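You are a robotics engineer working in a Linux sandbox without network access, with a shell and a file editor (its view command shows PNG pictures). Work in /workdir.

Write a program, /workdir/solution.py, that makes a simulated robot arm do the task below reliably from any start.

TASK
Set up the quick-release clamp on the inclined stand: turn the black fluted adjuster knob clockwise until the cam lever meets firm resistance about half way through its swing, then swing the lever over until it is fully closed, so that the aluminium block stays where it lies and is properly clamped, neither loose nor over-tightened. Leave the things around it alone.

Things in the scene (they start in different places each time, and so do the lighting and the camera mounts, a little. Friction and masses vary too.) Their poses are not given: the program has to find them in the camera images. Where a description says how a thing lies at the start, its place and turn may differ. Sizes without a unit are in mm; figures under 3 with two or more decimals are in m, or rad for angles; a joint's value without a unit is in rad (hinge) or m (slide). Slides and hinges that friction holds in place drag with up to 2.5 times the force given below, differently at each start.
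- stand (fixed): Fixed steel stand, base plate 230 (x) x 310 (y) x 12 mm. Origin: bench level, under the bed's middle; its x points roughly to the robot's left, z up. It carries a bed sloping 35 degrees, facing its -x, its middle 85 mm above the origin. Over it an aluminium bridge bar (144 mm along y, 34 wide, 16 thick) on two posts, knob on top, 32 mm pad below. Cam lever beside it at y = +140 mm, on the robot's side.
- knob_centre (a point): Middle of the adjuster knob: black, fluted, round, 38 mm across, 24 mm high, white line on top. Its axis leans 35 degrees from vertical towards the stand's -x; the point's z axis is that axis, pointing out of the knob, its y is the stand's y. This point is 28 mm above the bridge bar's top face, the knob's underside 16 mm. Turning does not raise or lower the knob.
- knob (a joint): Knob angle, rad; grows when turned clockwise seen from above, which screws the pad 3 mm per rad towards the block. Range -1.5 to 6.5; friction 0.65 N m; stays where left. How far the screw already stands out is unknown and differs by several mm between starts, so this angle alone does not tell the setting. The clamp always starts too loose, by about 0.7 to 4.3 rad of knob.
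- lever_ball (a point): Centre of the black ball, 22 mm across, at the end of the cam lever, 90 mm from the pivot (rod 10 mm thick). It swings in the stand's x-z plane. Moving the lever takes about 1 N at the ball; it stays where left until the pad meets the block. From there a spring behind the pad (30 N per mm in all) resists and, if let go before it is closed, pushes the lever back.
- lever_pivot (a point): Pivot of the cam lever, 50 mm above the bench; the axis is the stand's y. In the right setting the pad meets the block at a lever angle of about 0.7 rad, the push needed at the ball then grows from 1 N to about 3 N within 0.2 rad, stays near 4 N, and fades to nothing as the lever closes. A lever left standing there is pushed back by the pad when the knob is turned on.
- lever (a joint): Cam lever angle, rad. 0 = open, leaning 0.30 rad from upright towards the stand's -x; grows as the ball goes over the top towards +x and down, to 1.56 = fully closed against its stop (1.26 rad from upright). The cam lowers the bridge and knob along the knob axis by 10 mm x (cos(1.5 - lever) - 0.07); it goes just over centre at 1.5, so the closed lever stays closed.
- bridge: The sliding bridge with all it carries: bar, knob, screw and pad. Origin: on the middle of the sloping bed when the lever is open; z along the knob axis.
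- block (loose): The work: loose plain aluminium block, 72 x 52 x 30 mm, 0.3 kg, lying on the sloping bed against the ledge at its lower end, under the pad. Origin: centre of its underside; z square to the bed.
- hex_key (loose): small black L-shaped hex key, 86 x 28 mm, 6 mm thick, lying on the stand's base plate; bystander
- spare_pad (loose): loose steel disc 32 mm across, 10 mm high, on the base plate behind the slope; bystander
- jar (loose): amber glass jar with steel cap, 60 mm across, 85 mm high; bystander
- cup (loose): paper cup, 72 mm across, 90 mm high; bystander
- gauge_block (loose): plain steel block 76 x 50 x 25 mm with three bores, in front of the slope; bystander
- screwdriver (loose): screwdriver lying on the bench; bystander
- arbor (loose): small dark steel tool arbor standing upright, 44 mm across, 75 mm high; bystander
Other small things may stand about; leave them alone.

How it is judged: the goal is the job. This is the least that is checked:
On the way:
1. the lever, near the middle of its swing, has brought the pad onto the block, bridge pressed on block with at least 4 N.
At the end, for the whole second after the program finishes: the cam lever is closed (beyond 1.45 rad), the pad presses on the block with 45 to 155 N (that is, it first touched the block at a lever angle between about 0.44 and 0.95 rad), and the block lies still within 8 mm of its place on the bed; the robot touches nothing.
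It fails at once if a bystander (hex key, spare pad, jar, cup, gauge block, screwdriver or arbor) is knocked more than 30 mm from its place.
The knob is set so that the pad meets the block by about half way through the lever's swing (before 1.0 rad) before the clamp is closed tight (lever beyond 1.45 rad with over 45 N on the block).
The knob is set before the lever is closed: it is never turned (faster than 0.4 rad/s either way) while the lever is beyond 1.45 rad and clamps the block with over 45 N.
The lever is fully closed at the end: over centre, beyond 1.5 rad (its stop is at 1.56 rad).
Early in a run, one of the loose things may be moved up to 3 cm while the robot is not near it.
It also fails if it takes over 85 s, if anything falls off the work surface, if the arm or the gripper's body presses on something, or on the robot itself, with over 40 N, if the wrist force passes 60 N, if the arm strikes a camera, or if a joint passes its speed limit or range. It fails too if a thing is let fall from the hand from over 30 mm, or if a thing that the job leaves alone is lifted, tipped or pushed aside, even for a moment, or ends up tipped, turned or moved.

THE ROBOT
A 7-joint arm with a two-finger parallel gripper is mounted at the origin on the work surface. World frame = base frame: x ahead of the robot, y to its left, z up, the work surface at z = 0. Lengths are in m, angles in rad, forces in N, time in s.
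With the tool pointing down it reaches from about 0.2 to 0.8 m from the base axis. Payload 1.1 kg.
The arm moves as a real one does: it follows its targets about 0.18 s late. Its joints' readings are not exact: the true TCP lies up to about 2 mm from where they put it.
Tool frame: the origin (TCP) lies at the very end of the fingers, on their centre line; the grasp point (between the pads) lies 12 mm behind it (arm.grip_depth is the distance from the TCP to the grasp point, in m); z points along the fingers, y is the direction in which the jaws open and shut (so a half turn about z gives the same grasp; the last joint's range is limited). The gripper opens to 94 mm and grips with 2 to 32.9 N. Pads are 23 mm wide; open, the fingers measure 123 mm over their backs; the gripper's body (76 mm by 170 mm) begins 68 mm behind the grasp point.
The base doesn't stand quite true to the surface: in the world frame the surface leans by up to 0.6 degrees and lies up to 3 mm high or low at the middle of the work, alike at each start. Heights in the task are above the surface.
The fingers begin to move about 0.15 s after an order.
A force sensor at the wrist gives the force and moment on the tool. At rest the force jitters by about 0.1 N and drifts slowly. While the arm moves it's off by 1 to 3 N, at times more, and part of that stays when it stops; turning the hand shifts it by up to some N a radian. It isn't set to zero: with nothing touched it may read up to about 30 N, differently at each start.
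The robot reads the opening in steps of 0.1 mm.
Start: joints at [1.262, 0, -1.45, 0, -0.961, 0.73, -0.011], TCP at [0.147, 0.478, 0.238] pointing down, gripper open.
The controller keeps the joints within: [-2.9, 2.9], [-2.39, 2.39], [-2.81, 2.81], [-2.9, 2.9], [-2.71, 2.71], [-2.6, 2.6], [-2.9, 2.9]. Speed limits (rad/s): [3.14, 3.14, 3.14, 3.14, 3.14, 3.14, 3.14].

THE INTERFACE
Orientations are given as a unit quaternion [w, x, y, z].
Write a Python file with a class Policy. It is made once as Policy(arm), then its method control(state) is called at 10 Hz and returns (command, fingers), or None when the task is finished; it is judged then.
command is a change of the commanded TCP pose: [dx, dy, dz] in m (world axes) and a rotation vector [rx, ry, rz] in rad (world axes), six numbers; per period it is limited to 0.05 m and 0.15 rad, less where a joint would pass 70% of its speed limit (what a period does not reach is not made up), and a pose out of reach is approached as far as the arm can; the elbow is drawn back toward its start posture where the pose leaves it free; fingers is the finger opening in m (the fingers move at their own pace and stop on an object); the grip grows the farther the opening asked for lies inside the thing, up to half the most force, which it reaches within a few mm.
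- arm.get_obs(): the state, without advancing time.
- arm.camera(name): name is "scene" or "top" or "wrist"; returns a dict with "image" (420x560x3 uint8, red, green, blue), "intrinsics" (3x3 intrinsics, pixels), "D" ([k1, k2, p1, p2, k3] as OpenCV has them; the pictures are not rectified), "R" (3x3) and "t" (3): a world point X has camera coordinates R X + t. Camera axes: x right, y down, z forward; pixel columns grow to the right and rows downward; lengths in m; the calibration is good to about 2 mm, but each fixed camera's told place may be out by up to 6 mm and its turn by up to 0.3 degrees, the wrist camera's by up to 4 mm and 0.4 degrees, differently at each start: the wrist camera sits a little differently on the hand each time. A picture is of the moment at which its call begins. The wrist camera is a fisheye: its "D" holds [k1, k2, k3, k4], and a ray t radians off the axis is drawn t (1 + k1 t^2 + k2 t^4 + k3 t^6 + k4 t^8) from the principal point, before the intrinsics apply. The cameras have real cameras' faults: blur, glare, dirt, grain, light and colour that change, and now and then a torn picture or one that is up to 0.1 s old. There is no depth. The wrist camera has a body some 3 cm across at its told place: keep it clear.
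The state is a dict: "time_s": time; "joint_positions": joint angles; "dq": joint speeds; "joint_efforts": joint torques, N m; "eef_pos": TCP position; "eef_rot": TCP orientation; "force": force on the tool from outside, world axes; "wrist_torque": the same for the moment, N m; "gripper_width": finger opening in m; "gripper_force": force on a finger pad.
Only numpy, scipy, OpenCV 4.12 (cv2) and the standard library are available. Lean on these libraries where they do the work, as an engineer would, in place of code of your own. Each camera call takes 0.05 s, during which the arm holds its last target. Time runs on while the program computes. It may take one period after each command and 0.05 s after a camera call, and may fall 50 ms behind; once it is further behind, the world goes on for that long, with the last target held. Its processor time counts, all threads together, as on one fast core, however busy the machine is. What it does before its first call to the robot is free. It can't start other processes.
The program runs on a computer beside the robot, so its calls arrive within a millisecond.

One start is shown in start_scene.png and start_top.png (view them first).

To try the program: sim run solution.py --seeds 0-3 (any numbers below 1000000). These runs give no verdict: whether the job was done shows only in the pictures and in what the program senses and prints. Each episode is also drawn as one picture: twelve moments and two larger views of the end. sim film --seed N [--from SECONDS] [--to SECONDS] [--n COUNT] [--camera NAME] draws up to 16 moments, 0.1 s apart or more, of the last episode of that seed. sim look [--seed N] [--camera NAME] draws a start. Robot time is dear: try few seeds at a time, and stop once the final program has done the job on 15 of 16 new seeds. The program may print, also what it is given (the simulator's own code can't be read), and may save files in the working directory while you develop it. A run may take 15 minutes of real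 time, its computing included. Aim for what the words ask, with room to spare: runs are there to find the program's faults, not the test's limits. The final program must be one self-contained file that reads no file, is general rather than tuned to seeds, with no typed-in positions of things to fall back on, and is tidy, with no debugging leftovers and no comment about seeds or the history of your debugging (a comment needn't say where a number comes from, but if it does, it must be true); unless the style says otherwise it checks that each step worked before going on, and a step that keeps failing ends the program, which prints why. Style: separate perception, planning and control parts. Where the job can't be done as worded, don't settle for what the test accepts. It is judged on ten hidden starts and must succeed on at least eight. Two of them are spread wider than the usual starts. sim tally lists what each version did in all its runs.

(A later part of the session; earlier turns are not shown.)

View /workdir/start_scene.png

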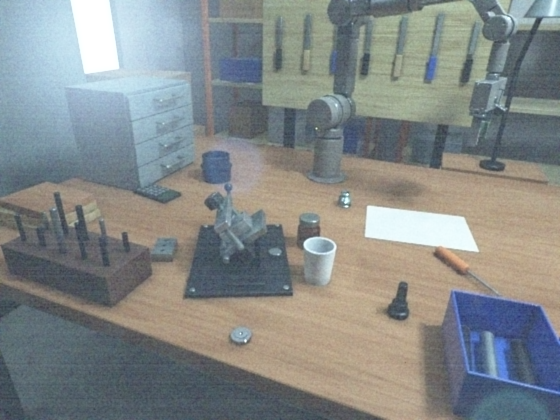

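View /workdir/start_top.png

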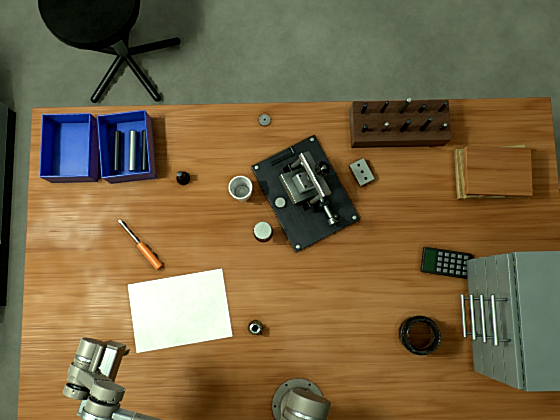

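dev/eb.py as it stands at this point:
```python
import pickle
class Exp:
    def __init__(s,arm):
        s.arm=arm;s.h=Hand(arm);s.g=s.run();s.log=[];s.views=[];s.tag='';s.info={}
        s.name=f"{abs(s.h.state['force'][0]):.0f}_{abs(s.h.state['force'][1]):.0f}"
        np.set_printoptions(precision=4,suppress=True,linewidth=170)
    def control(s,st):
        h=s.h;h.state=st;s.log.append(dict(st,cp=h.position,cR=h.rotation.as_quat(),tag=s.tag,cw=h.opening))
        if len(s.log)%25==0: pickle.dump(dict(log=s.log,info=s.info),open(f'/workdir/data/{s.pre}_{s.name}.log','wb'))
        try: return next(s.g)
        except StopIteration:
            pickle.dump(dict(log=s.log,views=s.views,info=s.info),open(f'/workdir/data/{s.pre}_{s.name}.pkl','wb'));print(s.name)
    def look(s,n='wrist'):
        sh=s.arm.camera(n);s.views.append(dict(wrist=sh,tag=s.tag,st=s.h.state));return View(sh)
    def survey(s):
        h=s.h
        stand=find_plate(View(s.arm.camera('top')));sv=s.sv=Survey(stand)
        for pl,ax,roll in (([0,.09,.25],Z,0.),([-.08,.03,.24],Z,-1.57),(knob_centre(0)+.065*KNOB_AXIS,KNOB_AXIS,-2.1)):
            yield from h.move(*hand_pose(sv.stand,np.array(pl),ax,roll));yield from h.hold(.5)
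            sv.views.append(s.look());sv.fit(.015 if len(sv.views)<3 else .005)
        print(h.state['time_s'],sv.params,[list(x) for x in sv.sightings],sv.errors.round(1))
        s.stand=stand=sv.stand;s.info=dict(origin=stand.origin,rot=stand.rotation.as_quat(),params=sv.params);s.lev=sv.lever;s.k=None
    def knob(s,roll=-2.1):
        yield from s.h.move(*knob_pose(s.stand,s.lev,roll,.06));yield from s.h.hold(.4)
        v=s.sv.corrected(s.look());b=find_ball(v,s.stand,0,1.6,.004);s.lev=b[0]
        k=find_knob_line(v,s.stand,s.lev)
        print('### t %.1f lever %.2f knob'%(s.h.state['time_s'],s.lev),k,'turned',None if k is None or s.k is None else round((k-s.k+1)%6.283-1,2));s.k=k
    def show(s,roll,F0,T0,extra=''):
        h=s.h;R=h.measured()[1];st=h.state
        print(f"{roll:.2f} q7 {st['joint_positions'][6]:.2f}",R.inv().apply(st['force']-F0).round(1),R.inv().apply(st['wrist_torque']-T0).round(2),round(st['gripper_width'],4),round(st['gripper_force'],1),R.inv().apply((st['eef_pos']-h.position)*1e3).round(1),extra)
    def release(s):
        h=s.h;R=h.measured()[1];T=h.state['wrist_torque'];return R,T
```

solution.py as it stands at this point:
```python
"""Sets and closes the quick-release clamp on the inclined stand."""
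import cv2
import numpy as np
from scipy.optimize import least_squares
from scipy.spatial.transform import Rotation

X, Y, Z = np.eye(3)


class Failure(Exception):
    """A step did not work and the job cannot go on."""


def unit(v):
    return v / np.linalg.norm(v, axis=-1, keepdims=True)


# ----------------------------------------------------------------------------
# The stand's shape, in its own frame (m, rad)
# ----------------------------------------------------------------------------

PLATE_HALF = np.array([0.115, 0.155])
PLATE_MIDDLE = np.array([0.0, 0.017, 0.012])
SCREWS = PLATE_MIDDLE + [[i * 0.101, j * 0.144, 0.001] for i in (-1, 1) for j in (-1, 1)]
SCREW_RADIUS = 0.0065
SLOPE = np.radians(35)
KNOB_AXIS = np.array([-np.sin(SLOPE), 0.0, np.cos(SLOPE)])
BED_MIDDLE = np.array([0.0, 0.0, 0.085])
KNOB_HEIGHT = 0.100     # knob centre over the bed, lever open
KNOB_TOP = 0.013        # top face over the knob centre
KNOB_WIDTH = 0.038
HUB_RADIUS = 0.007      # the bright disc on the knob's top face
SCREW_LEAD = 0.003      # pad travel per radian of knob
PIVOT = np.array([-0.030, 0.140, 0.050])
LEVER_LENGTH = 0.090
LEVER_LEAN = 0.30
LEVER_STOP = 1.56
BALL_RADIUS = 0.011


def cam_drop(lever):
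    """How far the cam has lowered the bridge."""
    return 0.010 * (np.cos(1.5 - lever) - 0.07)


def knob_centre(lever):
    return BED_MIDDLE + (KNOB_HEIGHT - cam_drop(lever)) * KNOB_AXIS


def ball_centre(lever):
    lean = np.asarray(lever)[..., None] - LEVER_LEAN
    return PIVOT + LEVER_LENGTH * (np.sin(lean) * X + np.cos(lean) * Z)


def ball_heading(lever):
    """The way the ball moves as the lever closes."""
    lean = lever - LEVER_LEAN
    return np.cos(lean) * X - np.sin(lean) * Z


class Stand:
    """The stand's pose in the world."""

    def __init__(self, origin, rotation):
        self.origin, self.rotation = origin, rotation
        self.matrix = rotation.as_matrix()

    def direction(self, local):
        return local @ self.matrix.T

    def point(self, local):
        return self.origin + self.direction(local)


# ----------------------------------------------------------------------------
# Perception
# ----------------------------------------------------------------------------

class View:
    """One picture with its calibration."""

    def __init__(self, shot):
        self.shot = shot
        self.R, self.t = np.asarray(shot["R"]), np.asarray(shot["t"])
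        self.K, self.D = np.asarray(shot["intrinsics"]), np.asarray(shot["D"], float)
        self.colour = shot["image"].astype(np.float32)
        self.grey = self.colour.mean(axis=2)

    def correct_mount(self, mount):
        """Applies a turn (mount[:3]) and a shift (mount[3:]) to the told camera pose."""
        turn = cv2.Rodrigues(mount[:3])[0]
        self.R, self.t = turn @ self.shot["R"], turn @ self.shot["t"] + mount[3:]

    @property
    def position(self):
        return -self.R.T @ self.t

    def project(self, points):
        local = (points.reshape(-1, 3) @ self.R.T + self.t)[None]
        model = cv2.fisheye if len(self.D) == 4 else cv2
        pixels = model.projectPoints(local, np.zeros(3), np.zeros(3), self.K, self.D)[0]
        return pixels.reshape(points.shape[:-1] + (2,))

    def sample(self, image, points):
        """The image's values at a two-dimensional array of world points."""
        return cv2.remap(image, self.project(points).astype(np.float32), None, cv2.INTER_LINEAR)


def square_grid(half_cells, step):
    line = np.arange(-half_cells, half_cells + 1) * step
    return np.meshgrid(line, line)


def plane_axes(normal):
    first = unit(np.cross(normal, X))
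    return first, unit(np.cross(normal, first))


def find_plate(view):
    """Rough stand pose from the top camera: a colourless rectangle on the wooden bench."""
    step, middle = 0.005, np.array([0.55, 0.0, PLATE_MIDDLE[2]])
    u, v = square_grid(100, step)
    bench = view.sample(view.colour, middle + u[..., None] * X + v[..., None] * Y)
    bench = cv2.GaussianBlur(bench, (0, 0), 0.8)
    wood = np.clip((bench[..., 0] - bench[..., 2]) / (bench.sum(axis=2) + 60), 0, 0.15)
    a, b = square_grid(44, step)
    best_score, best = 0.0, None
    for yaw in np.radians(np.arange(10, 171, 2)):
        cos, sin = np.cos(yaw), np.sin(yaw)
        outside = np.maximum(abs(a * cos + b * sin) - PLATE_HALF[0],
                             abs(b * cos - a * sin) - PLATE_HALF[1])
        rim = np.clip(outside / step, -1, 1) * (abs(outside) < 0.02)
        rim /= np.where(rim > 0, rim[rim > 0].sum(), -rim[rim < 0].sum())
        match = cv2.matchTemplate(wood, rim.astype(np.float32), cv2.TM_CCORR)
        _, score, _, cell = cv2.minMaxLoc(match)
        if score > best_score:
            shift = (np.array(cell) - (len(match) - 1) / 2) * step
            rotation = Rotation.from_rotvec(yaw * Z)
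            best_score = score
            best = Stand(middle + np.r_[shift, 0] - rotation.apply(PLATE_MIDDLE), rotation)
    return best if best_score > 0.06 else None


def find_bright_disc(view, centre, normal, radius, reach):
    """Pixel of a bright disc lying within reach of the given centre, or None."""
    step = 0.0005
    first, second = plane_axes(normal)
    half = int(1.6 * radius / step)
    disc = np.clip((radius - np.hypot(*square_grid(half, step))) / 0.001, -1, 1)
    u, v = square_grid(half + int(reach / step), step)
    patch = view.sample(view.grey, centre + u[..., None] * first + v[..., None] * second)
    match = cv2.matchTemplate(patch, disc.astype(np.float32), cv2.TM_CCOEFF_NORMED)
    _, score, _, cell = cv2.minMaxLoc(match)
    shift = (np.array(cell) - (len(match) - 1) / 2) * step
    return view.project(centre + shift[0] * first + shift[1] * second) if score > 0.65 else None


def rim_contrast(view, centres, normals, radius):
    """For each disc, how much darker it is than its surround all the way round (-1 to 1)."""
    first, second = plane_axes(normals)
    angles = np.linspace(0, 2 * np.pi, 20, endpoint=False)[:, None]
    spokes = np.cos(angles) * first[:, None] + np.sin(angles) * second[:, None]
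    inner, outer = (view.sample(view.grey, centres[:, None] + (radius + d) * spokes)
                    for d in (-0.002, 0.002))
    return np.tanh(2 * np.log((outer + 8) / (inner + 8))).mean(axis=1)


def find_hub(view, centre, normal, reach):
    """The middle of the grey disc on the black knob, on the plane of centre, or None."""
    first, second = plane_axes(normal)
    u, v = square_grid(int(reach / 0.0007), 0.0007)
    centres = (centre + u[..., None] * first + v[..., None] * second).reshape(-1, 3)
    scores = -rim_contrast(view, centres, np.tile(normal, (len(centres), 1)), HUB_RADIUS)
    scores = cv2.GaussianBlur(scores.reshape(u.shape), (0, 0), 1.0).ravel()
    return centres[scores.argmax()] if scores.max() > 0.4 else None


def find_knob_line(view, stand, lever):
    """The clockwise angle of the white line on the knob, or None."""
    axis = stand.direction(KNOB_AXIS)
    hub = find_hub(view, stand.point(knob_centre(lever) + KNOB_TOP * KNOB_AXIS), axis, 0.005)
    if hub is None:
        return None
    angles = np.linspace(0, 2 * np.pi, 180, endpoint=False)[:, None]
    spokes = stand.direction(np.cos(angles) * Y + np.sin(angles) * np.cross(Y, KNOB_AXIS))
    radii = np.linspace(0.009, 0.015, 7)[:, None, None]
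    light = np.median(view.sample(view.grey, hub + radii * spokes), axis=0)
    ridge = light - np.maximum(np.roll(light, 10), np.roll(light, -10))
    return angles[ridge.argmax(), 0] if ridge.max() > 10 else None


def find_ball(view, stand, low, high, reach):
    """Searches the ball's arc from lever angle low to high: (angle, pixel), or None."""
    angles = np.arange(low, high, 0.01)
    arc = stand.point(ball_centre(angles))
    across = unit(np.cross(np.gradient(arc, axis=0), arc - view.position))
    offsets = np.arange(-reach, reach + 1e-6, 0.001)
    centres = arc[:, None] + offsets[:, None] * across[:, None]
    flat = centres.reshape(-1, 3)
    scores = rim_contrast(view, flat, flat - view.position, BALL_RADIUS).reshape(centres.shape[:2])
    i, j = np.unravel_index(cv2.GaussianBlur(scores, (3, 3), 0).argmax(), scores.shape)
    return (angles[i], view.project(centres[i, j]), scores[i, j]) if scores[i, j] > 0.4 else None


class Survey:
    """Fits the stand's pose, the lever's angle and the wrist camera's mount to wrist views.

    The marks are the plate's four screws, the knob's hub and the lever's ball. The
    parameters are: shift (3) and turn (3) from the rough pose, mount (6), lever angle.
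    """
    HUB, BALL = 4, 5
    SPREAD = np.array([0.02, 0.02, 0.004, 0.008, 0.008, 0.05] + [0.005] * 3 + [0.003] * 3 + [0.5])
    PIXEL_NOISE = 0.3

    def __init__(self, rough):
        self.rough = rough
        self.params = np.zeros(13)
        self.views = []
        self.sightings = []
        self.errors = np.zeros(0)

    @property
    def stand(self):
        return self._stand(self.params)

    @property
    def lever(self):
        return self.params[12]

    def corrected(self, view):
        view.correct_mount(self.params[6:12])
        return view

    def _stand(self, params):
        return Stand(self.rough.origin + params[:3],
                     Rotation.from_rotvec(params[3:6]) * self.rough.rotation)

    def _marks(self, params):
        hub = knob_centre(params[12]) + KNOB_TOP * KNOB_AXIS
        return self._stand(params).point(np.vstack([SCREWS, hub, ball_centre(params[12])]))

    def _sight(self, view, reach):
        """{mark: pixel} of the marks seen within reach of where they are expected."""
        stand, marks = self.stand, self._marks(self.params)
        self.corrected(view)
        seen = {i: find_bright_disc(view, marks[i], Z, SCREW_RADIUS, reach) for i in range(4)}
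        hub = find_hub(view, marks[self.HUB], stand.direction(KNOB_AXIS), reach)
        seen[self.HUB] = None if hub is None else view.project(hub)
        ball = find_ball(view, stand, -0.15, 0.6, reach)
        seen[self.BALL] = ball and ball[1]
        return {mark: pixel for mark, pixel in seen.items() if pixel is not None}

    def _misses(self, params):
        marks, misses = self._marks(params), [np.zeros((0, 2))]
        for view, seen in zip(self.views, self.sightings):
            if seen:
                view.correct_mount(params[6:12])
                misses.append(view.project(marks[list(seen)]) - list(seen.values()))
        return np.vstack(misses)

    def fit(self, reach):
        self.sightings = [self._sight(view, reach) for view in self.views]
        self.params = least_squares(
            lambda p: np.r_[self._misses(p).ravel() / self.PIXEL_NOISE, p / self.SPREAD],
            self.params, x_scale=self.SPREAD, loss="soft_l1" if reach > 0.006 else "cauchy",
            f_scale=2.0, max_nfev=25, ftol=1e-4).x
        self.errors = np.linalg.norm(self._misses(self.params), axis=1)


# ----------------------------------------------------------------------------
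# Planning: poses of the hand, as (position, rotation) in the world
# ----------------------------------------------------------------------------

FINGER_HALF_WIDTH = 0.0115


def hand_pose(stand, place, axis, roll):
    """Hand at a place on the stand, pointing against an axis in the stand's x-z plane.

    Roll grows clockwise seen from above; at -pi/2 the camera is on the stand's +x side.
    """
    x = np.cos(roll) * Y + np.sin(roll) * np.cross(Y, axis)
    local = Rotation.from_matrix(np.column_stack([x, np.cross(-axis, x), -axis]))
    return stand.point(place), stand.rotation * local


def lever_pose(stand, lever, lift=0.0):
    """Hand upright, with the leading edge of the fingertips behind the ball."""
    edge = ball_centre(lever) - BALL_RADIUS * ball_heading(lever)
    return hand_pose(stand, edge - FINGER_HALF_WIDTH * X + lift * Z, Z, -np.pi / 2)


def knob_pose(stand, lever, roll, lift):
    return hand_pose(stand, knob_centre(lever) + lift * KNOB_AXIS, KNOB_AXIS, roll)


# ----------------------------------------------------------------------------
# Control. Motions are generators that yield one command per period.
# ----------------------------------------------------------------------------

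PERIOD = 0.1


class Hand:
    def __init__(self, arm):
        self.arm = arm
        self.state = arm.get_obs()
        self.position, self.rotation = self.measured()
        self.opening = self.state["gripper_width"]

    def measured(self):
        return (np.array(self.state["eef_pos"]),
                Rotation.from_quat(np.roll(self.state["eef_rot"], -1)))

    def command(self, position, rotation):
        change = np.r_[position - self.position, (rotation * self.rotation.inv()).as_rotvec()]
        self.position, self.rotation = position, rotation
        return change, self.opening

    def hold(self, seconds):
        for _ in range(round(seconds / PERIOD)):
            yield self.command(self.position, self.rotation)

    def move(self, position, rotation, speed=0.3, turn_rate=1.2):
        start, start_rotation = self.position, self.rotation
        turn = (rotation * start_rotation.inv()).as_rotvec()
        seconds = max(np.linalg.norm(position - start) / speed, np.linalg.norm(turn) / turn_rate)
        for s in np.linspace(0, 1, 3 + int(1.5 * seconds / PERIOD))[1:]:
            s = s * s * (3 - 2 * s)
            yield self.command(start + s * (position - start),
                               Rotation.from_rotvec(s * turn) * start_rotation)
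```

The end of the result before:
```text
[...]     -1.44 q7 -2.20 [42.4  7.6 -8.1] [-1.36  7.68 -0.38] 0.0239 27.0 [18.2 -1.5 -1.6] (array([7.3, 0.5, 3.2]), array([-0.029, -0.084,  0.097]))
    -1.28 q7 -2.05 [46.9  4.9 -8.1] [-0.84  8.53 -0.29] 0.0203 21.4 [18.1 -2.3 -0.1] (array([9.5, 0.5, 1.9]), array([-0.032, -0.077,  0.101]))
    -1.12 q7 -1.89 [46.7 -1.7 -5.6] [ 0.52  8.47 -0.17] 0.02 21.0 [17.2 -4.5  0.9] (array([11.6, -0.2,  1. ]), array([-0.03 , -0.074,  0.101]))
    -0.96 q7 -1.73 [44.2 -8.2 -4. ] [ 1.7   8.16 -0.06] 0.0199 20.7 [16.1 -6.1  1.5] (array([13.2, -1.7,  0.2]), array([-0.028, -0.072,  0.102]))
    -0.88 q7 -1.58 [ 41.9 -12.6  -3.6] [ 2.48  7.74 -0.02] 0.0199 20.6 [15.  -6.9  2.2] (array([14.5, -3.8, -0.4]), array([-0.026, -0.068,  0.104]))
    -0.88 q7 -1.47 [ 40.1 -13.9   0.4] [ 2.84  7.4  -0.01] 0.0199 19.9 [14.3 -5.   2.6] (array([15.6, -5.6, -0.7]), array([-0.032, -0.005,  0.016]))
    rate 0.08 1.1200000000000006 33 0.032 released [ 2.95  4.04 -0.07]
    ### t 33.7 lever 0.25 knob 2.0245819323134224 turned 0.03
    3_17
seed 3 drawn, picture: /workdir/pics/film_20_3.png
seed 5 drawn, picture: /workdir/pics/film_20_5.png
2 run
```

```bash
cd /workdir; cat > dev/comp.py <<'E'
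import numpy as np,pickle,glob
from scipy.spatial.transform import Rotation as Rot
np.set_printoptions(precision=4,suppress=True,linewidth=170)
AX=np.array([[0,0,1],[0,1,0],[0,-1,0],[0,0,1],[0,-1,0],[0,1,0],[0,0,1.]])
OF=np.array([[0,0,0],[0,0,.253],[0,0,.325],[0,.011,0],[0,-.006,.421],[0,0,.123],[0,0,0]])
def jac(q,pt):
    r=Rot.identity();t=np.zeros(3);C=[]
    for a,o,x in zip(AX,OF,q):
        t=t+r.apply(o);w=r.apply(a);C.append(np.r_[np.cross(w,pt-t),w]);r=r*Rot.from_rotvec(a*x)
    return np.array(C).T,t+r.apply([0,0,.298])
for lag in (.5,1,1.5):
  A=[];B=[]
  for f in glob.glob('data/e5_*.pkl'):
    L=pickle.load(open(f,'rb'))['log'];F0=None
    for k in range(3,len(L)-1):
        l=L[k]
        if l['gripper_force']==0 and l['cw']<.04: F0=l['force'];T0=l['wrist_torque']
        if l['gripper_force']>10 and F0 is not None:
            R=Rot.from_quat(l['eef_rot'],scalar_first=True);F=l['force']-F0;T=l['wrist_torque']-T0
            s=R.apply([0,0,-.191]);w=np.r_[F,T+np.cross(s,F)]
            J,t=jac(l['joint_positions'],l['eef_pos'])
            i=int(lag);fr=lag-i
            cp=L[k-i]['cp']*(1-fr)+L[k-i-1]['cp']*fr;cR=Rot.from_quat([L[k-i]['cR'],L[k-i-1]['cR']]).mean([1-fr+1e-9,fr+1e-9])
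            e=np.r_[l['eef_pos']-cp,(R*cR.inv()).as_rotvec()]
            W=np.diag([1,1,1,.15,.15,.15])
            A.append(W@J*(J.T@w));B.append(W@e)
  A=np.array(A);B=np.array(B);c=np.linalg.lstsq(A.reshape(-1,7),B.ravel(),rcond=None)[0]
  print(lag,1/c,(A@c-B).std(0)*1e3,B.std(0)*1e3,t-l['eef_pos'] if 0 else '')
E
python3 dev/comp.py
```

```text
0.5 [-7391.9271  2203.6904  2582.5359   418.7386   200.5285  -827.347      9.4489] [0.847  0.9439 0.8338 0.7127 2.4465 3.7211] [4.1638 2.6726 2.1683 1.0219 3.5103 4.4665] 
1 [-17114.5241   2244.4696   1985.8292    429.4414    219.4953  -1365.7301     16.7886] [0.8156 0.8929 0.8299 0.5745 1.5701 2.3602] [4.1688 2.8748 2.2062 1.0787 2.3358 2.7399] 
1.5 [ 28873.1439   2313.422    1554.8619    445.2699    250.8067 -12897.8178     64.3948] [0.8369 0.8362 0.835  0.4904 0.7072 0.9295] [4.1631 3.0812 2.2423 1.2082 1.4796 1.2971]
```

```bash
cd /workdir; cat >> dev/comp.py <<'E'
A=A[:,:4];B=B[:,:4]
for G in ([0,0,0,1,1,1,1],[0,0,0,1,2,2,2],[0,0,0,1,2,3,3],[0,1,1,2,3,3,3],[0,0,0,0,1,1,1]):
    M=np.eye(max(G)+1)[G];c=M@np.linalg.lstsq(A.reshape(-1,7)@M,B.ravel(),rcond=None)[0];print(G,1/c,(A@c-B).std(0)*1e3)
E
python3 dev/comp.py | tail -5
```

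```text
[0, 0, 0, 1, 1, 1, 1] [4577.7745 4577.7745 4577.7745  468.6661  468.6661  468.6661  468.6661] [1.1159 1.3579 1.0611 0.4765]
[0, 0, 0, 1, 2, 2, 2] [3259.4688 3259.4688 3259.4688  528.5184  454.1389  454.1389  454.1389] [1.0358 1.2507 1.1081 0.545 ]
[0, 0, 0, 1, 2, 3, 3] [3185.623  3185.623  3185.623   533.5273  773.3692  272.5005  272.5005] [1.1031 1.316  1.21   0.575 ]
[0, 1, 1, 2, 3, 3, 3] [6368.9807 2182.2088 2182.2088  484.1234  433.797   433.797   433.797 ] [0.9336 1.0721 0.9627 0.5322]
[0, 0, 0, 0, 1, 1, 1] [1294.8529 1294.8529 1294.8529 1294.8529  487.4592  487.4592  487.4592] [0.9944 1.1253 1.4946 1.0599]
```

```bash
cd /workdir; cp solution.py dev/proto.py; cat > solution.py <<'E'
"""Sets and closes the quick-release clamp on the inclined stand.

The lever is its own gauge. It is left standing a little past half way, and the knob is
turned until the pad, meeting the block, pushes it back. The lever is then tried: pressed
on and let go slowly, it must spring back to about half way. Only then is it closed.

A plain pinch slips at about the knob's own friction. So the knob is seated against the
side edges of the two pads, as in a V-block, and the arm leans on it while turning.
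"""
import cv2
import numpy as np
from scipy.optimize import least_squares
from scipy.spatial.transform import Rotation

cv2.setNumThreads(1)

X, Y, Z = np.eye(3)


class Failure(Exception):
    """A step did not work and the job cannot go on."""


def unit(v):
    return v / np.linalg.norm(v, axis=-1, keepdims=True)


# ----------------------------------------------------------------------------
# The stand's shape, in its own frame (m, rad)
# ----------------------------------------------------------------------------

PLATE_HALF = np.array([0.115, 0.155])
PLATE_MIDDLE = np.array([0.0, 0.017, 0.012])
SCREWS = PLATE_MIDDLE + [[i * 0.101, j * 0.144, 0.001] for i in (-1, 1) for j in (-1, 1)]
SCREW_RADIUS = 0.0065
SLOPE = np.radians(35)
KNOB_AXIS = np.array([-np.sin(SLOPE), 0.0, np.cos(SLOPE)])
BED_MIDDLE = np.array([0.0, 0.0, 0.085])
KNOB_HEIGHT = 0.100     # knob centre over the bed, lever open
HUB_HEIGHT = 0.013      # the grey disc on top of the knob, over the knob centre
HUB_RADIUS = 0.007
SCREW_LEAD = 0.003      # pad travel per radian of knob
PIVOT = np.array([-0.030, 0.140, 0.050])
LEVER_LENGTH = 0.090
LEVER_LEAN = 0.30
LEVER_CENTRE = 1.50
LEVER_STOP = 1.56
BALL_RADIUS = 0.011


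def cam_drop(lever):
    """How far the cam has lowered the bridge."""
    return 0.010 * (np.cos(LEVER_CENTRE - lever) - 0.07)


def knob_centre(lever):
    return BED_MIDDLE + (KNOB_HEIGHT - cam_drop(lever)) * KNOB_AXIS


def ball_centre(lever):
    lean = np.asarray(lever)[..., None] - LEVER_LEAN
    return PIVOT + LEVER_LENGTH * (np.sin(lean) * X + np.cos(lean) * Z)


class Stand:
    """The stand's pose in the world."""

    def __init__(self, origin, rotation):
        self.origin, self.rotation = origin, rotation
        self.matrix = rotation.as_matrix()

    def direction(self, local):
        return local @ self.matrix.T

    def point(self, local):
        return self.origin + self.direction(local)


# ----------------------------------------------------------------------------
# Perception
# ----------------------------------------------------------------------------

class View:
    """A picture with its calibration. The median of several shots rejects a torn one."""

    def __init__(self, shots):
        shot = shots[-1]
        self.R = self.told_R = np.asarray(shot["R"])
        self.t = self.told_t = np.asarray(shot["t"])
        self.K, self.D = np.asarray(shot["intrinsics"]), np.asarray(shot["D"], float)
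        images = np.sort([s["image"] for s in shots], axis=0)
        self.colour = images[len(shots) // 2].astype(np.float32)
        self.grey = cv2.cvtColor(self.colour, cv2.COLOR_RGB2GRAY)

    def correct_mount(self, mount):
        """Applies a turn (mount[:3]) and a shift (mount[3:]) to the told camera pose."""
        turn = cv2.Rodrigues(mount[:3])[0]
        self.R, self.t = turn @ self.told_R, turn @ self.told_t + mount[3:]

    @property
    def position(self):
        return -self.R.T @ self.t

    def project(self, points):
        local = (points.reshape(-1, 3) @ self.R.T + self.t)[None]
        model = cv2.fisheye if len(self.D) == 4 else cv2
        pixels = model.projectPoints(local, np.zeros(3), np.zeros(3), self.K, self.D)[0]
        return pixels.reshape(points.shape[:-1] + (2,))

    def sample(self, image, points):
        """The image's values at a two-dimensional array of world points."""
        return cv2.remap(image, self.project(points).astype(np.float32), None, cv2.INTER_LINEAR)


def square_grid(half_width, step, first=X, second=Y):
    """Points of a square about zero; columns run along first and rows along second."""
    half = round(half_width / step)
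    u, v = np.meshgrid(*[np.arange(-half, half + 1) * step] * 2)
    return u[..., None] * first + v[..., None] * second


def plane_axes(normal):
    first = unit(np.cross(normal, X))
    return first, unit(np.cross(normal, first))


def peak(scores, step):
    """The best score in a square map and its level offset from the map's middle."""
    _, score, _, cell = cv2.minMaxLoc(scores)
    return score, np.r_[np.array(cell) - (len(scores) - 1) / 2, 0] * step


def find_plate(view):
    """Rough stand pose from the top camera: a colourless rectangle on the wooden bench."""
    step, workspace_middle = 0.005, np.array([0.55, 0.0, PLATE_MIDDLE[2]])
    bench = view.sample(view.colour, workspace_middle + square_grid(0.55, step))
    bench = cv2.GaussianBlur(bench, (0, 0), 0.8)
    wood = np.clip((bench[..., 0] - bench[..., 2]) / (bench.sum(axis=2) + 60), 0, 0.15)
    window = square_grid(0.22, step)
    best_score, best = 0.08, None
    for yaw in np.radians(np.arange(10, 171, 2)):
        rotation = Rotation.from_rotvec(yaw * Z)
        outside = (abs(window @ rotation.as_matrix())[..., :2] - PLATE_HALF).max(axis=2)
        rim = np.clip(outside / step, -1, 1) * (abs(outside) < 0.02)
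        rim /= np.where(rim > 0, rim[rim > 0].sum(), -rim[rim < 0].sum())
        score, shift = peak(cv2.matchTemplate(wood, rim.astype(np.float32), cv2.TM_CCORR), step)
        if score > best_score:
            best_score = score
            best = Stand(workspace_middle + shift - rotation.apply(PLATE_MIDDLE), rotation)
    return best


def screw_scores(view, centre, reach, step):
    """Map of how well a bright screw head fits at each level offset from centre."""
    head = square_grid(1.6 * SCREW_RADIUS, step)
    disc = np.clip((SCREW_RADIUS - np.linalg.norm(head, axis=2)) / 0.001, -1, 1)
    patch = view.sample(view.grey, centre + square_grid(reach + 1.6 * SCREW_RADIUS, step))
    return cv2.matchTemplate(patch, disc.astype(np.float32), cv2.TM_CCOEFF_NORMED)


def find_screw(view, centre, reach):
    step = 0.0005
    score, shift = peak(screw_scores(view, centre, reach, step), step)
    return centre + shift if score > 0.65 else None


def align_on_screws(view, stand):
    """The stand shifted to where its four screws together fit the view best."""
    step, slack = 0.001, np.ones((7, 7), np.uint8)
    votes = sum(cv2.dilate(screw_scores(view, screw, 0.03, step), slack).clip(0) ** 3
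                for screw in stand.point(SCREWS))
    return Stand(stand.origin + peak(cv2.blur(votes, (5, 5)), step)[1], stand.rotation)


def rim_contrast(view, centres, normals, radius):
    """For each disc, how much darker it is than its surround all the way round (-1 to 1)."""
    first, second = (axis[..., None, :] for axis in plane_axes(normals))
    angles = np.linspace(0, 2 * np.pi, 20, endpoint=False)[:, None]
    spokes = np.cos(angles) * first + np.sin(angles) * second
    rings = (centres[..., None, :] + (radius + d) * spokes for d in (-0.002, 0.002))
    inner, outer = (view.sample(view.grey, ring.reshape(-1, len(angles), 3)) for ring in rings)
    contrast = np.tanh(2 * np.log((outer + 8) / (inner + 8))).mean(axis=1)
    return cv2.GaussianBlur(contrast.reshape(centres.shape[:2]), (3, 3), 0)


def find_hub(view, centre, axis, reach):
    """The middle of the grey disc on the black knob, or None."""
    centres = centre + square_grid(reach, 0.0007, *plane_axes(axis))
    scores = -rim_contrast(view, centres, axis, HUB_RADIUS)
    return centres.reshape(-1, 3)[scores.argmax()] if scores.max() > 0.4 else None


def find_ball(view, stand, low, high, reach):
    """Searches near the ball's arc, from lever angle low to high: (angle, point) or Nones."""
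    angles = np.arange(low, high, 0.01)
    arc = stand.point(ball_centre(angles))
    across = unit(np.cross(np.gradient(arc, axis=0), arc - view.position))
    offsets = np.arange(-reach, reach + 1e-6, 0.001)
    centres = arc[:, None] + offsets[:, None] * across[:, None]
    scores = rim_contrast(view, centres, centres - view.position, BALL_RADIUS)
    i, j = np.unravel_index(scores.argmax(), scores.shape)
    return (angles[i], centres[i, j]) if scores[i, j] > 0.4 else (None, None)


class Survey:
    """Fits the stand's pose, the lever's angle and the wrist camera's mount to wrist views.

    The marks are the plate's four screws, the knob's hub and the lever's ball. The
    parameters are: shift (3) and turn (3) from the rough pose, mount (6), lever angle.
    """
    HUB, BALL = 4, 5
    SPREAD = np.array([0.02, 0.02, 0.004, 0.008, 0.008, 0.05] + [0.005] * 3 + [0.003] * 3 + [0.5])
    PIXEL_NOISE = 0.3

    def __init__(self, rough):
        self.rough = rough
        self.params = np.zeros(len(self.SPREAD))
        self.views = []
        self.sightings = []

    @property
    def stand(self):
        return self._stand(self.params)

    @property
    def mount(self):
        return self.params[6:12]

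    @property
    def lever(self):
        return self.params[12]

    def add(self, view):
        if not self.views:
            self.rough = align_on_screws(view, self.rough)
        self.views.append(view)
        self.sightings.append(self._sight(view, reach=0.009))
        self._fit("soft_l1")

    def refine(self):
        self.sightings = [self._sight(view, reach=0.004) for view in self.views]
        self._fit("cauchy")

    def is_sound(self):
        """True if enough marks, in three views or more, agree with the fit."""
        agreed = [[mark for mark, miss in zip(seen, misses) if np.linalg.norm(miss) < 1.0]
                  for seen, misses in zip(self.sightings, self._misses(self.params))]
        marks = sum(agreed, [])
        return sum(len(a) >= 2 for a in agreed) >= 3 and len(marks) >= 10 and self.BALL in marks

    def _stand(self, params):
        return Stand(self.rough.origin + params[:3],
                     Rotation.from_rotvec(params[3:6]) * self.rough.rotation)

    def _marks(self, params):
        hub = knob_centre(params[12]) + HUB_HEIGHT * KNOB_AXIS
        return self._stand(params).point(np.vstack([SCREWS, hub, ball_centre(params[12])]))

    def _sight(self, view, reach):
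        """{mark: pixel} of the marks seen within reach of where they are expected."""
        stand, marks = self.stand, self._marks(self.params)
        view.correct_mount(self.mount)
        points = [find_screw(view, screw, reach) for screw in marks[:self.HUB]]
        points.append(find_hub(view, marks[self.HUB], stand.direction(KNOB_AXIS), reach))
        points.append(find_ball(view, stand, -0.15, 0.7, reach)[1])
        return {mark: view.project(p) for mark, p in enumerate(points) if p is not None}

    def _misses(self, params):
        marks = self._marks(params)
        for view, seen in zip(self.views, self.sightings):
            view.correct_mount(params[6:12])
            pixels = view.project(marks)
            yield np.reshape([pixels[mark] - seen[mark] for mark in seen], (-1, 2))

    def _fit(self, loss):
        def residuals(params):
            misses = np.vstack(list(self._misses(params))).ravel()
            return np.r_[misses / self.PIXEL_NOISE, params / self.SPREAD]

        self.params = least_squares(residuals, self.params, x_scale=self.SPREAD, loss=loss,
                                    f_scale=2.0, max_nfev=25, ftol=1e-4).x


# ----------------------------------------------------------------------------
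# Planning: poses of the hand, as (position, rotation) in the world
# ----------------------------------------------------------------------------

FINGER_HALF_WIDTH = 0.0105
SIDE_ON = -np.pi / 2    # roll with the camera on the stand's +x side, in sight of the ball
ROLL_RANGE = (-2.15, -0.55)
LAST_JOINT_FLOOR = -2.72

# Places on the stand, hand axes and rolls from which to survey; the last two are spares.
VIEWPOINTS = [
    (np.array([0.0, 0.09, 0.25]), Z, 0.0),
    (knob_centre(0.0) + 0.06 * KNOB_AXIS, KNOB_AXIS, SIDE_ON),
    (np.array([-0.07, 0.08, 0.22]), Z, SIDE_ON),
    (np.array([-0.10, 0.00, 0.26]), Z, -1.9),
    (np.array([-0.04, 0.12, 0.24]), Z, -0.7),
]
CROSSING = np.array([-0.06, 0.07, 0.215])     # clear of everything between lever and knob
CLOSED_VIEWPOINT = np.array([0.07, 0.07, 0.19])

# The arm's chain (joint axes, offset of each joint from the one before) and stiffness.
JOINT_AXES = [Z, Y, -Y, Z, -Y, Y, Z]
JOINT_OFFSETS = [(0, 0, 0), (0, 0, 0.253), (0, 0, 0.325), (0, 0.011, 0),
                 (0, -0.006, 0.421), (0, 0, 0.123), (0, 0, 0)]
JOINT_STIFFNESS = np.array([6000, 2200, 2200, 480, 430, 430, 430])


def hand_pose(stand, place, axis=Z, roll=SIDE_ON):
    """Hand at a place on the stand, pointing against an axis in the stand's x-z plane.

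    Roll grows clockwise seen from above; at zero the hand's x is the stand's y.
    """
    x = np.cos(roll) * Y + np.sin(roll) * np.cross(Y, axis)
    local = Rotation.from_matrix(np.column_stack([x, np.cross(-axis, x), -axis]))
    return stand.point(place), stand.rotation * local


def lever_pose(stand, lever, lift=0.0):
    """Hand upright, fingertips touching the ball: from behind at first, then from above."""
    dip = np.interp(lever, [0.0, 1.05, 1.45], [-LEVER_LEAN, 1.05 - LEVER_LEAN, np.pi / 2])
    touch = ball_centre(lever) - BALL_RADIUS * (np.cos(dip) * X - np.sin(dip) * Z)
    trail = np.interp(lever, [1.35, LEVER_STOP], [FINGER_HALF_WIDTH, FINGER_HALF_WIDTH / 2])
    return hand_pose(stand, touch - trail * X + lift * Z)


def knob_pose(stand, lever, roll, offset):
    """Hand on the knob's axis, then shifted by offset in its own frame."""
    position, rotation = hand_pose(stand, knob_centre(lever), KNOB_AXIS, roll)
    return position + rotation.apply(offset), rotation


def stroke_range(roll, last_joint):
    """The rolls for turning the knob, given the last joint's angle at one roll."""
    return max(ROLL_RANGE[0], roll + LAST_JOINT_FLOOR - last_joint), ROLL_RANGE[1]


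def deflection(joints, point, force):
    """Shift and turn (six numbers) by which the arm yields to a force at a point."""
    origin, frame, columns = np.zeros(3), Rotation.identity(), []
    for axis, offset, angle in zip(JOINT_AXES, JOINT_OFFSETS, joints):
        origin = origin + frame.apply(offset)
        world_axis = frame.apply(axis)
        columns.append(np.r_[np.cross(world_axis, point - origin), world_axis])
        frame = frame * Rotation.from_rotvec(angle * axis)
    jacobian = np.transpose(columns)
    return jacobian @ (force @ jacobian[:3] / JOINT_STIFFNESS)


# ----------------------------------------------------------------------------
# Control. Motions are generators that yield one command per period.
# ----------------------------------------------------------------------------

PERIOD = 0.1
BUMP_FORCE = 20.0


def eased(seconds):
    """Fractions of a motion that starts and ends gently and averages the given pace."""
    s = np.linspace(0, 1, 3 + int(seconds / PERIOD))[1:]
    return s * s * (3 - 2 * s)


class Hand:
    """Keeps the commanded pose and turns target poses into commands."""

    def __init__(self, arm):
        self.state = arm.get_obs()
        self.position, self.rotation = self.measured()
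        self.opening = self.state["gripper_width"]

    @property
    def force(self):
        return np.array(self.state["force"])

    def measured(self):
        return (np.array(self.state["eef_pos"]),
                Rotation.from_quat(np.roll(self.state["eef_rot"], -1)))

    def command(self, position, rotation):
        change = np.r_[position - self.position, (rotation * self.rotation.inv()).as_rotvec()]
        self.position, self.rotation = position, rotation
        return change, self.opening

    def hold(self, seconds):
        for _ in range(round(seconds / PERIOD)):
            yield self.command(self.position, self.rotation)

    def move(self, position, rotation, speed=0.2, turn_rate=0.9):
        """A straight move through free space."""
        start, start_rotation, free = self.position, self.rotation, self.force
        turn = (rotation * start_rotation.inv()).as_rotvec()
        seconds = max(np.linalg.norm(position - start) / speed, np.linalg.norm(turn) / turn_rate)
        for s in eased(seconds):
            if np.linalg.norm(self.force - free) > BUMP_FORCE:
                raise Failure("the hand ran into something")
            yield self.command(start + s * (position - start),
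                               Rotation.from_rotvec(s * turn) * start_rotation)

    def settle(self):
        """Waits in free space; returns whether the arm has followed the commands."""
        yield from self.hold(0.4)
        position, rotation = self.measured()
        followed = (np.linalg.norm(position - self.position) < 0.005
                    and (rotation * self.rotation.inv()).magnitude() < 0.03)
        if not followed:
            yield from self.hold(0.3)
            self.position, self.rotation = self.measured()
        return followed

    def reach(self, position, rotation, speed=0.2):
        for _ in range(3):
            yield from self.move(position, rotation, speed)
            if (yield from self.settle()):
                return
        raise Failure("the arm cannot reach the clamp")


class KnobGrip:
    """Holds the knob between the pads' side edges and leans on it under force control.

    The lean adds to the pressure on both edges. A part of it goes across the jaws, onto
    the finger that turning would otherwise unload.
    """
    CLEAR = np.array([0.024, 0.0, 0.012])     # hand offsets from the knob centre
    SEATED = np.array([0.020, 0.0, 0.012])
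    SEAT_OPENING = 0.0325
    FREE_OPENING = 0.042
    HELD_WIDTHS = (0.028, 0.036)
    SEAT_LOAD = np.array([14.0, 0.0, 0.0])
    LEAN, CROSS_LEAN = 38.0, 8.0
    GIVE = 1e-4                               # m per period for each N of force error

    def __init__(self, hand, stand, lever, roll):
        self.hand, self.stand, self.lever, self.roll = hand, stand, lever, roll
        self.offset = self.SEATED.copy()
        self.free = hand.force
        self.load = np.zeros(3)
        self.recent_loads = [self.load] * 3

    @property
    def felt(self):
        return self.hand.measured()[1].inv().apply(self.hand.force - self.free)

    @property
    def holds(self):
        return self.HELD_WIDTHS[0] < self.hand.state["gripper_width"] < self.HELD_WIDTHS[1]

    def step(self, turn=0.0):
        """One period of leaning with the present load, turning by the given angle."""
        self.roll += turn
        error = self.felt - self.recent_loads[0]    # the arm follows about two periods late
        self.recent_loads = self.recent_loads[1:] + [self.load]
        self.offset += np.clip(self.GIVE * error, -0.001, 0.001)
        position, rotation = knob_pose(self.stand, self.lever, self.roll, self.offset)
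        give = deflection(self.hand.state["joint_positions"], position, rotation.apply(self.load))
        return self.hand.command(position - give[:3], Rotation.from_rotvec(-give[3:]) * rotation)

    def ramp(self, load, seconds):
        start = self.load
        for s in eased(seconds):
            self.load = start + s * (load - start)
            yield self.step()

    def take(self, sense):
        """Seats the knob for turning clockwise (sense 1) or back (-1); returns success."""
        yield from self.ramp(self.SEAT_LOAD, 0.3)
        for _ in range(12):
            if self.felt[0] > self.SEAT_LOAD[0] / 2:
                self.hand.opening = 0.0
                yield from self.ramp(np.array([self.LEAN, -sense * self.CROSS_LEAN, 0.0]), 0.6)
                return self.holds
            yield self.step()
        return False

    def release(self):
        yield from self.ramp(self.SEAT_LOAD / 2, 0.4)
        self.hand.opening = self.FREE_OPENING
        yield self.hand.command(*knob_pose(self.stand, self.lever, self.roll, self.offset))
        yield from self.hand.hold(0.2)


# ----------------------------------------------------------------------------
# The job
# ----------------------------------------------------------------------------

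# Friction holds the lever about 0.1 rad past the angle at which the pad meets the block,
# so a lever that springs back to REST_AIM meets the block at about 0.7 rad.
REST_AIM = 0.82
REST_RANGE = (0.70, 0.91)
TRIAL_ANGLE = 1.05
PUSH_OPENING = 0.005
STOP_FORCE = 10.0
TURN_RATES = (0.15, 0.5)
MOST_STROKES = 7


class Policy:
    def __init__(self, arm):
        self.arm = arm
        self.hand = Hand(arm)
        self.stand = self.mount = self.lever = self.rolls = None
        self.job = self.run()

    def control(self, state):
        self.hand.state = state
        try:
            return next(self.job, None)
        except Failure as failure:
            print(f"Stopped: {failure}.")
            return None

    def run(self):
        yield from self.locate()
        for _ in range(4):
            yield from self.try_lever()
            if REST_RANGE[0] <= self.lever <= REST_RANGE[1]:
                yield from self.close_lever()
                return
            yield from self.set_knob()
        raise Failure("the lever does not meet resistance half way after setting the knob")

    def look(self, camera="wrist", shots=3):
        view = View([self.arm.camera(camera) for _ in range(shots)])
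        if camera == "wrist" and self.mount is not None:
            view.correct_mount(self.mount)
        return view

    def read_lever(self, low, high):
        """The lever's angle, with the hand at rest."""
        for _ in range(4):
            angle = find_ball(self.look(), self.stand, low, high, 0.004)[0]
            if angle is not None:
                return angle
            yield from self.hand.hold(0.2)
        raise Failure("the lever's ball cannot be seen")

    def locate(self):
        for _ in range(4):
            rough = find_plate(self.look("top"))
            if rough is not None:
                break
            yield from self.hand.hold(0.3)
        else:
            raise Failure("the stand cannot be found")
        survey = Survey(rough)
        for place, axis, roll in VIEWPOINTS:
            yield from self.hand.move(*hand_pose(survey.stand, place, axis, roll))
            yield from self.hand.settle()
            if axis is KNOB_AXIS:
                self.rolls = stroke_range(roll, self.hand.state["joint_positions"][6])
            survey.add(self.look())
            if len(survey.views) >= 3:
                survey.refine()
                if survey.is_sound():
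                    self.stand, self.mount, self.lever = survey.stand, survey.mount, survey.lever
                    return
        raise Failure("the wrist camera's views of the stand do not agree")

    def sweep(self, start, end, rate):
        """Moves the fingertips along the ball's arc."""
        free = self.hand.force
        for s in eased(abs(end - start) / rate):
            if np.linalg.norm(self.hand.force - free) > BUMP_FORCE:
                raise Failure("the lever is stuck")
            yield self.hand.command(*lever_pose(self.stand, start + s * (end - start)))

    def get_behind_ball(self):
        """Lowers the fingertips a little behind the ball; returns that lever angle."""
        behind = self.lever - 0.15
        self.hand.opening = PUSH_OPENING
        yield from self.hand.reach(*lever_pose(self.stand, behind, lift=0.04))
        yield from self.hand.move(*lever_pose(self.stand, behind), speed=0.08)
        return behind

    def try_lever(self):
        """Presses the lever past half way, lets it go slowly and sees where it rests."""
        behind = yield from self.get_behind_ball()
        press, back = TRIAL_ANGLE, 0.6
        for _ in range(3):
            yield from self.sweep(behind, press, rate=0.5)
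            yield from self.hand.hold(0.3)
            pressed = yield from self.read_lever(press - 0.4, press + 0.2)
            if pressed > REST_RANGE[1] + 0.07:
                break
            behind, press = press, press + min(TRIAL_ANGLE - pressed, 0.1)
        else:
            raise Failure("the lever does not follow the fingers")
        while True:
            yield from self.sweep(press, back, rate=0.4)
            yield from self.hand.hold(0.2)
            self.lever = yield from self.read_lever(back - 0.2, pressed + 0.1)
            if self.lever > back + 0.05 or back < 0.1:
                break
            press, back = back, back - 0.3
        self.fingers_at = back
        print(f"Lever pressed to {pressed:.2f} rad rests at {self.lever:.2f} rad.")

    def set_knob(self):
        hand = self.hand
        too_tight = self.lever < REST_RANGE[0]
        roll = self.rolls[1] if too_tight else self.rolls[0]
        yield from hand.move(*lever_pose(self.stand, self.fingers_at, lift=0.04))
        hand.opening = KnobGrip.FREE_OPENING
        yield from hand.move(*hand_pose(self.stand, CROSSING))
        above = KnobGrip.CLEAR - 0.045 * Z
        yield from hand.reach(*knob_pose(self.stand, self.lever, roll, above))
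        roll = yield from (self.loosen(roll) if too_tight else self.tighten(roll))
        yield from hand.move(*knob_pose(self.stand, self.lever, roll, above), speed=0.1)
        yield from hand.move(*hand_pose(self.stand, CROSSING))

    def grip_knob(self, roll):
        """Brings the hand beside the knob, ready to take it."""
        pose = knob_pose(self.stand, self.lever, roll, KnobGrip.CLEAR)
        yield from self.hand.move(*pose, speed=0.08)
        self.hand.opening = KnobGrip.SEAT_OPENING
        yield from self.hand.settle()
        return KnobGrip(self.hand, self.stand, self.lever, roll)

    def tighten(self, roll):
        """Turns clockwise until the pad has pushed the lever back; returns the last roll."""
        for _ in range(MOST_STROKES):
            grip = yield from self.grip_knob(roll)
            if (yield from grip.take(1)):
                yield from self.stroke(grip)
            yield from grip.release()
            self.lever = yield from self.read_lever(self.lever - 0.5, self.lever + 0.3)
            if self.lever < REST_AIM + 0.06:
                return grip.roll
            yield from self.swing_back(grip.roll, roll)
        raise Failure("turning the knob does not bring the pad onto the block")

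    def stroke(self, grip):
        """One clockwise stroke, slowing down and ending as the lever comes back."""
        lever, rate, unseen, done = self.lever, 0.0, 0, 0
        while grip.holds and grip.roll < self.rolls[1] and unseen < 3 and done < 2:
            wanted = np.clip(3 * (lever - REST_AIM), *TURN_RATES)
            for _ in range(2):
                rate = min(wanted, rate + 0.2)
                yield grip.step(rate * PERIOD)
            seen = find_ball(self.look(shots=1), self.stand, lever - 0.3, lever + 0.15, 0.003)[0]
            unseen = unseen + 1 if seen is None else 0
            lever = lever if seen is None else seen
            done = done + 1 if lever < REST_AIM + 0.05 else 0

    def loosen(self, roll):
        """Turns back by what the lever's rest angle calls for; returns the last roll."""
        end = roll - (cam_drop(REST_AIM) - cam_drop(self.lever)) / SCREW_LEAD
        grip = yield from self.grip_knob(roll)
        if (yield from grip.take(-1)):
            while grip.holds and grip.roll > max(end, self.rolls[0]):
                yield grip.step(-0.3 * PERIOD)
        yield from grip.release()
        return grip.roll

    def swing_back(self, start, end):
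        """Carries the open fingers round the knob without touching it."""
        for s in eased(abs(end - start) / 1.1):
            roll = start + s * (end - start)
            yield self.hand.command(*knob_pose(self.stand, self.lever, roll, KnobGrip.CLEAR))

    def close_lever(self):
        """Swings the lever onto its stop, withdraws and checks that it has stayed there."""
        hand, angle = self.hand, self.fingers_at
        for _ in range(3):
            free, slow_from = hand.force, max(angle, LEVER_STOP - 0.1)
            yield from self.sweep(angle, slow_from, rate=0.45)
            for angle in np.arange(slow_from, LEVER_STOP + 0.2, 0.015):
                if (hand.force - free) @ self.stand.direction(Z) > STOP_FORCE:
                    break
                yield hand.command(*lever_pose(self.stand, angle))
            for s in eased(0.5):
                yield hand.command(*lever_pose(self.stand, angle, lift=0.05 * s))
            yield from hand.move(*hand_pose(self.stand, CLOSED_VIEWPOINT))
            yield from hand.settle()
            self.lever = yield from self.read_lever(0.4, LEVER_STOP + 0.2)
            if self.lever > LEVER_CENTRE:
                print(f"Lever closed, at {self.lever:.2f} rad.")
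                return
            angle = yield from self.get_behind_ball()
        raise Failure("the lever does not stay closed")
E
cat > dev/wrap.py <<'E'

import pickle as _pk
np.set_printoptions(precision=3,suppress=True,linewidth=170)
_P=Policy;_G=KnobGrip;_fb=find_ball
VERB=True
class KnobGrip(_G):
    def __init__(s,*a): super().__init__(*a);s.rec=[];s.r0=s.roll
    def step(s,turn=0.):
        st=s.hand.state;s.rec.append(np.r_[s.roll,s.felt,s.load[0],st['gripper_width']*1e3,s.offset*1e3,turn,st['joint_positions'][6]]);return super().step(turn)
    def release(s):
        yield from super().release()
        r=np.array(s.rec);m=r[:,9]!=0
        if VERB:
            for x in r[::3]:print('   ',x[:9].round(1))
        if m.any():print(f"  t {s.hand.state['time_s']:.1f} stroke {s.r0:.2f}->{s.roll:.2f} Fmin {r[m,1:4].min(0).round()} Fmax {r[m,1:4].max(0).round()} w {r[m,5][0]:.1f}->{r[m,5][-1]:.1f} q7 {r[0,10]:.2f} levers",*[('%.2f'%a if a else '--') for a in SEEN])
        else: print('  no turn',r[-8:].round(1))
        SEEN.clear()
SEEN=[]
def find_ball(*a):
    r=_fb(*a)
    if a[-1]==.003:SEEN.append(r[0])
    return r
class Policy(_P):
    def __init__(s,arm):
        super().__init__(arm);s.log=[];s.views=[];f=s.hand.force;s.name=f"{abs(f[0]):.0f}_{abs(f[1]):.0f}_{abs(f[2]):.0f}"
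    def look(s,camera='wrist',shots=3):
        v=super().look(camera,shots)
        s.views.append(dict(image=v.colour.astype(np.uint8),R=v.told_R,t=v.told_t,intrinsics=v.K,D=v.D,time=s.hand.state['time_s'],shots=shots));return v
    def locate(s):
        yield from super().locate();print('t',s.hand.state['time_s'],s.name,'stand',s.stand.origin,'yaw %.0f'%np.degrees(s.stand.rotation.as_rotvec()[2]),s.stand.matrix[:2,2],'lever %.2f'%s.lever,np.array(s.rolls),len(s.views)-1,'views')
    def close_lever(s):
        k=len(s.log);print('t',s.hand.state['time_s'],'closing');yield from super().close_lever()
        F=np.array([l['force'] for l in s.log[k:]]);F=(F-F[0])@s.stand.matrix
        print('  |F|',*np.hypot(F[:,0],F[:,2]).round().astype(int)[:48],'Fy',abs(F[:,1]).max().round(1))
    def control(s,st):
        s.log.append(dict(st,cp=s.hand.position));r=super().control(st)
        if r is None:
            _pk.dump(dict(log=s.log,views=s.views,origin=s.stand and s.stand.origin,rot=s.stand and s.stand.rotation.as_quat(),mount=s.mount),open(f'/workdir/data/r_{s.name}.pkl','wb'))
        return r
E
cat solution.py dev/wrap.py > dev/run.py; sim run dev/run.py --seeds 3,5
```

```text
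seed 3: ran (35.21 s, 0.31 s of it while the program computed)
  peaks (forces smoothed over 0.04 s; joint_speed as a share of its limit): {'wrist_N': 44.25, 'joint_speed': 0.46}
  printed:
    t 8.95 7_0_1 stand [0.56  0.015 0.003] yaw 104 [0.003 0.008] lever 0.05 [-2.15 -0.55] 4 views
    Lever pressed to 1.02 rad rests at 1.04 rad.
        [-2.2  0.   0.   0.   2.2 32.6 20.   0.  12. ]
        [-2.2  7.7  0.9  1.4 14.  32.5 20.2 -0.  12. ]
        [-2.2 13.4  5.9 -2.8 23.4 30.1 20.8  0.3 12.3]
        [-2.2 21.6  1.9 -2.2 36.7 30.2 20.6  1.9 11.4]
        [-2.1 33.2 -1.7 -1.3 38.  30.2 19.7  3.5 10.9]
        [-2.  43.8 -6.2  0.4 38.  30.2 20.1  5.1 10.5]
        [ -1.8  40.8 -10.5   0.3  38.   30.2  21.6   5.1  10.7]
        [ -1.7  39.9 -10.8  -0.2  38.   30.2  22.2   4.3  10.7]
        [ -1.5  40.4 -11.    0.4  38.   30.2  22.8   3.5  10.8]
        [-1.4 38.2 -9.3 -0.7 38.  30.1 23.1  2.8 10.7]
        [-1.2 36.8 -9.4  0.  38.  30.1 23.   2.2 10.6]
        [-1.1 36.8 -7.7 -1.  38.  30.1 22.7  1.9 10.6]
        [-0.9 37.4 -9.2 -1.4 38.  30.1 22.5  1.8 10.2]
        [-0.8 37.6 -9.9 -1.4 38.  30.1 22.4  1.4  9.8]
        [ -0.7  37.7 -10.1  -2.5  38.   30.1  22.3   0.8   9.3]
        [ -0.6  37.3 -10.1  -2.3  35.7  30.1  22.2   0.2   8.5]
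        [-0.6 31.7 -9.3 -3.3 15.  30.1 21.8 -0.4  7.7]
      t 25.7 stroke -2.15->-0.61 Fmin [ 29. -11.  -3.] Fmax [44. -1.  1.] w 30.2->30.1 q7 -2.74 levers 1.00 1.01 1.01 1.01 1.02 1.01 1.01 1.01 1.01 1.01 1.01 1.01 1.01 1.01 0.91 0.84 0.80
    Stopped: the lever's ball cannot be seen.
seed 5: ran (14.79 s, 0.29 s of it while the program computed)
  peaks (forces smoothed over 0.04 s; joint_speed as a share of its limit): {'wrist_N': 2.13, 'joint_speed': 0.47}
  printed:
    t 7.8833 3_17_3 stand [ 0.573 -0.014  0.002] yaw 98 [0.003 0.009] lever 0.22 [-2.15 -0.55] 3 views
    Stopped: the lever's ball cannot be seen.
seed 3 drawn, picture: /workdir/pics/film_22_3.png
seed 5 drawn, picture: /workdir/pics/film_22_5.png
2 run
```

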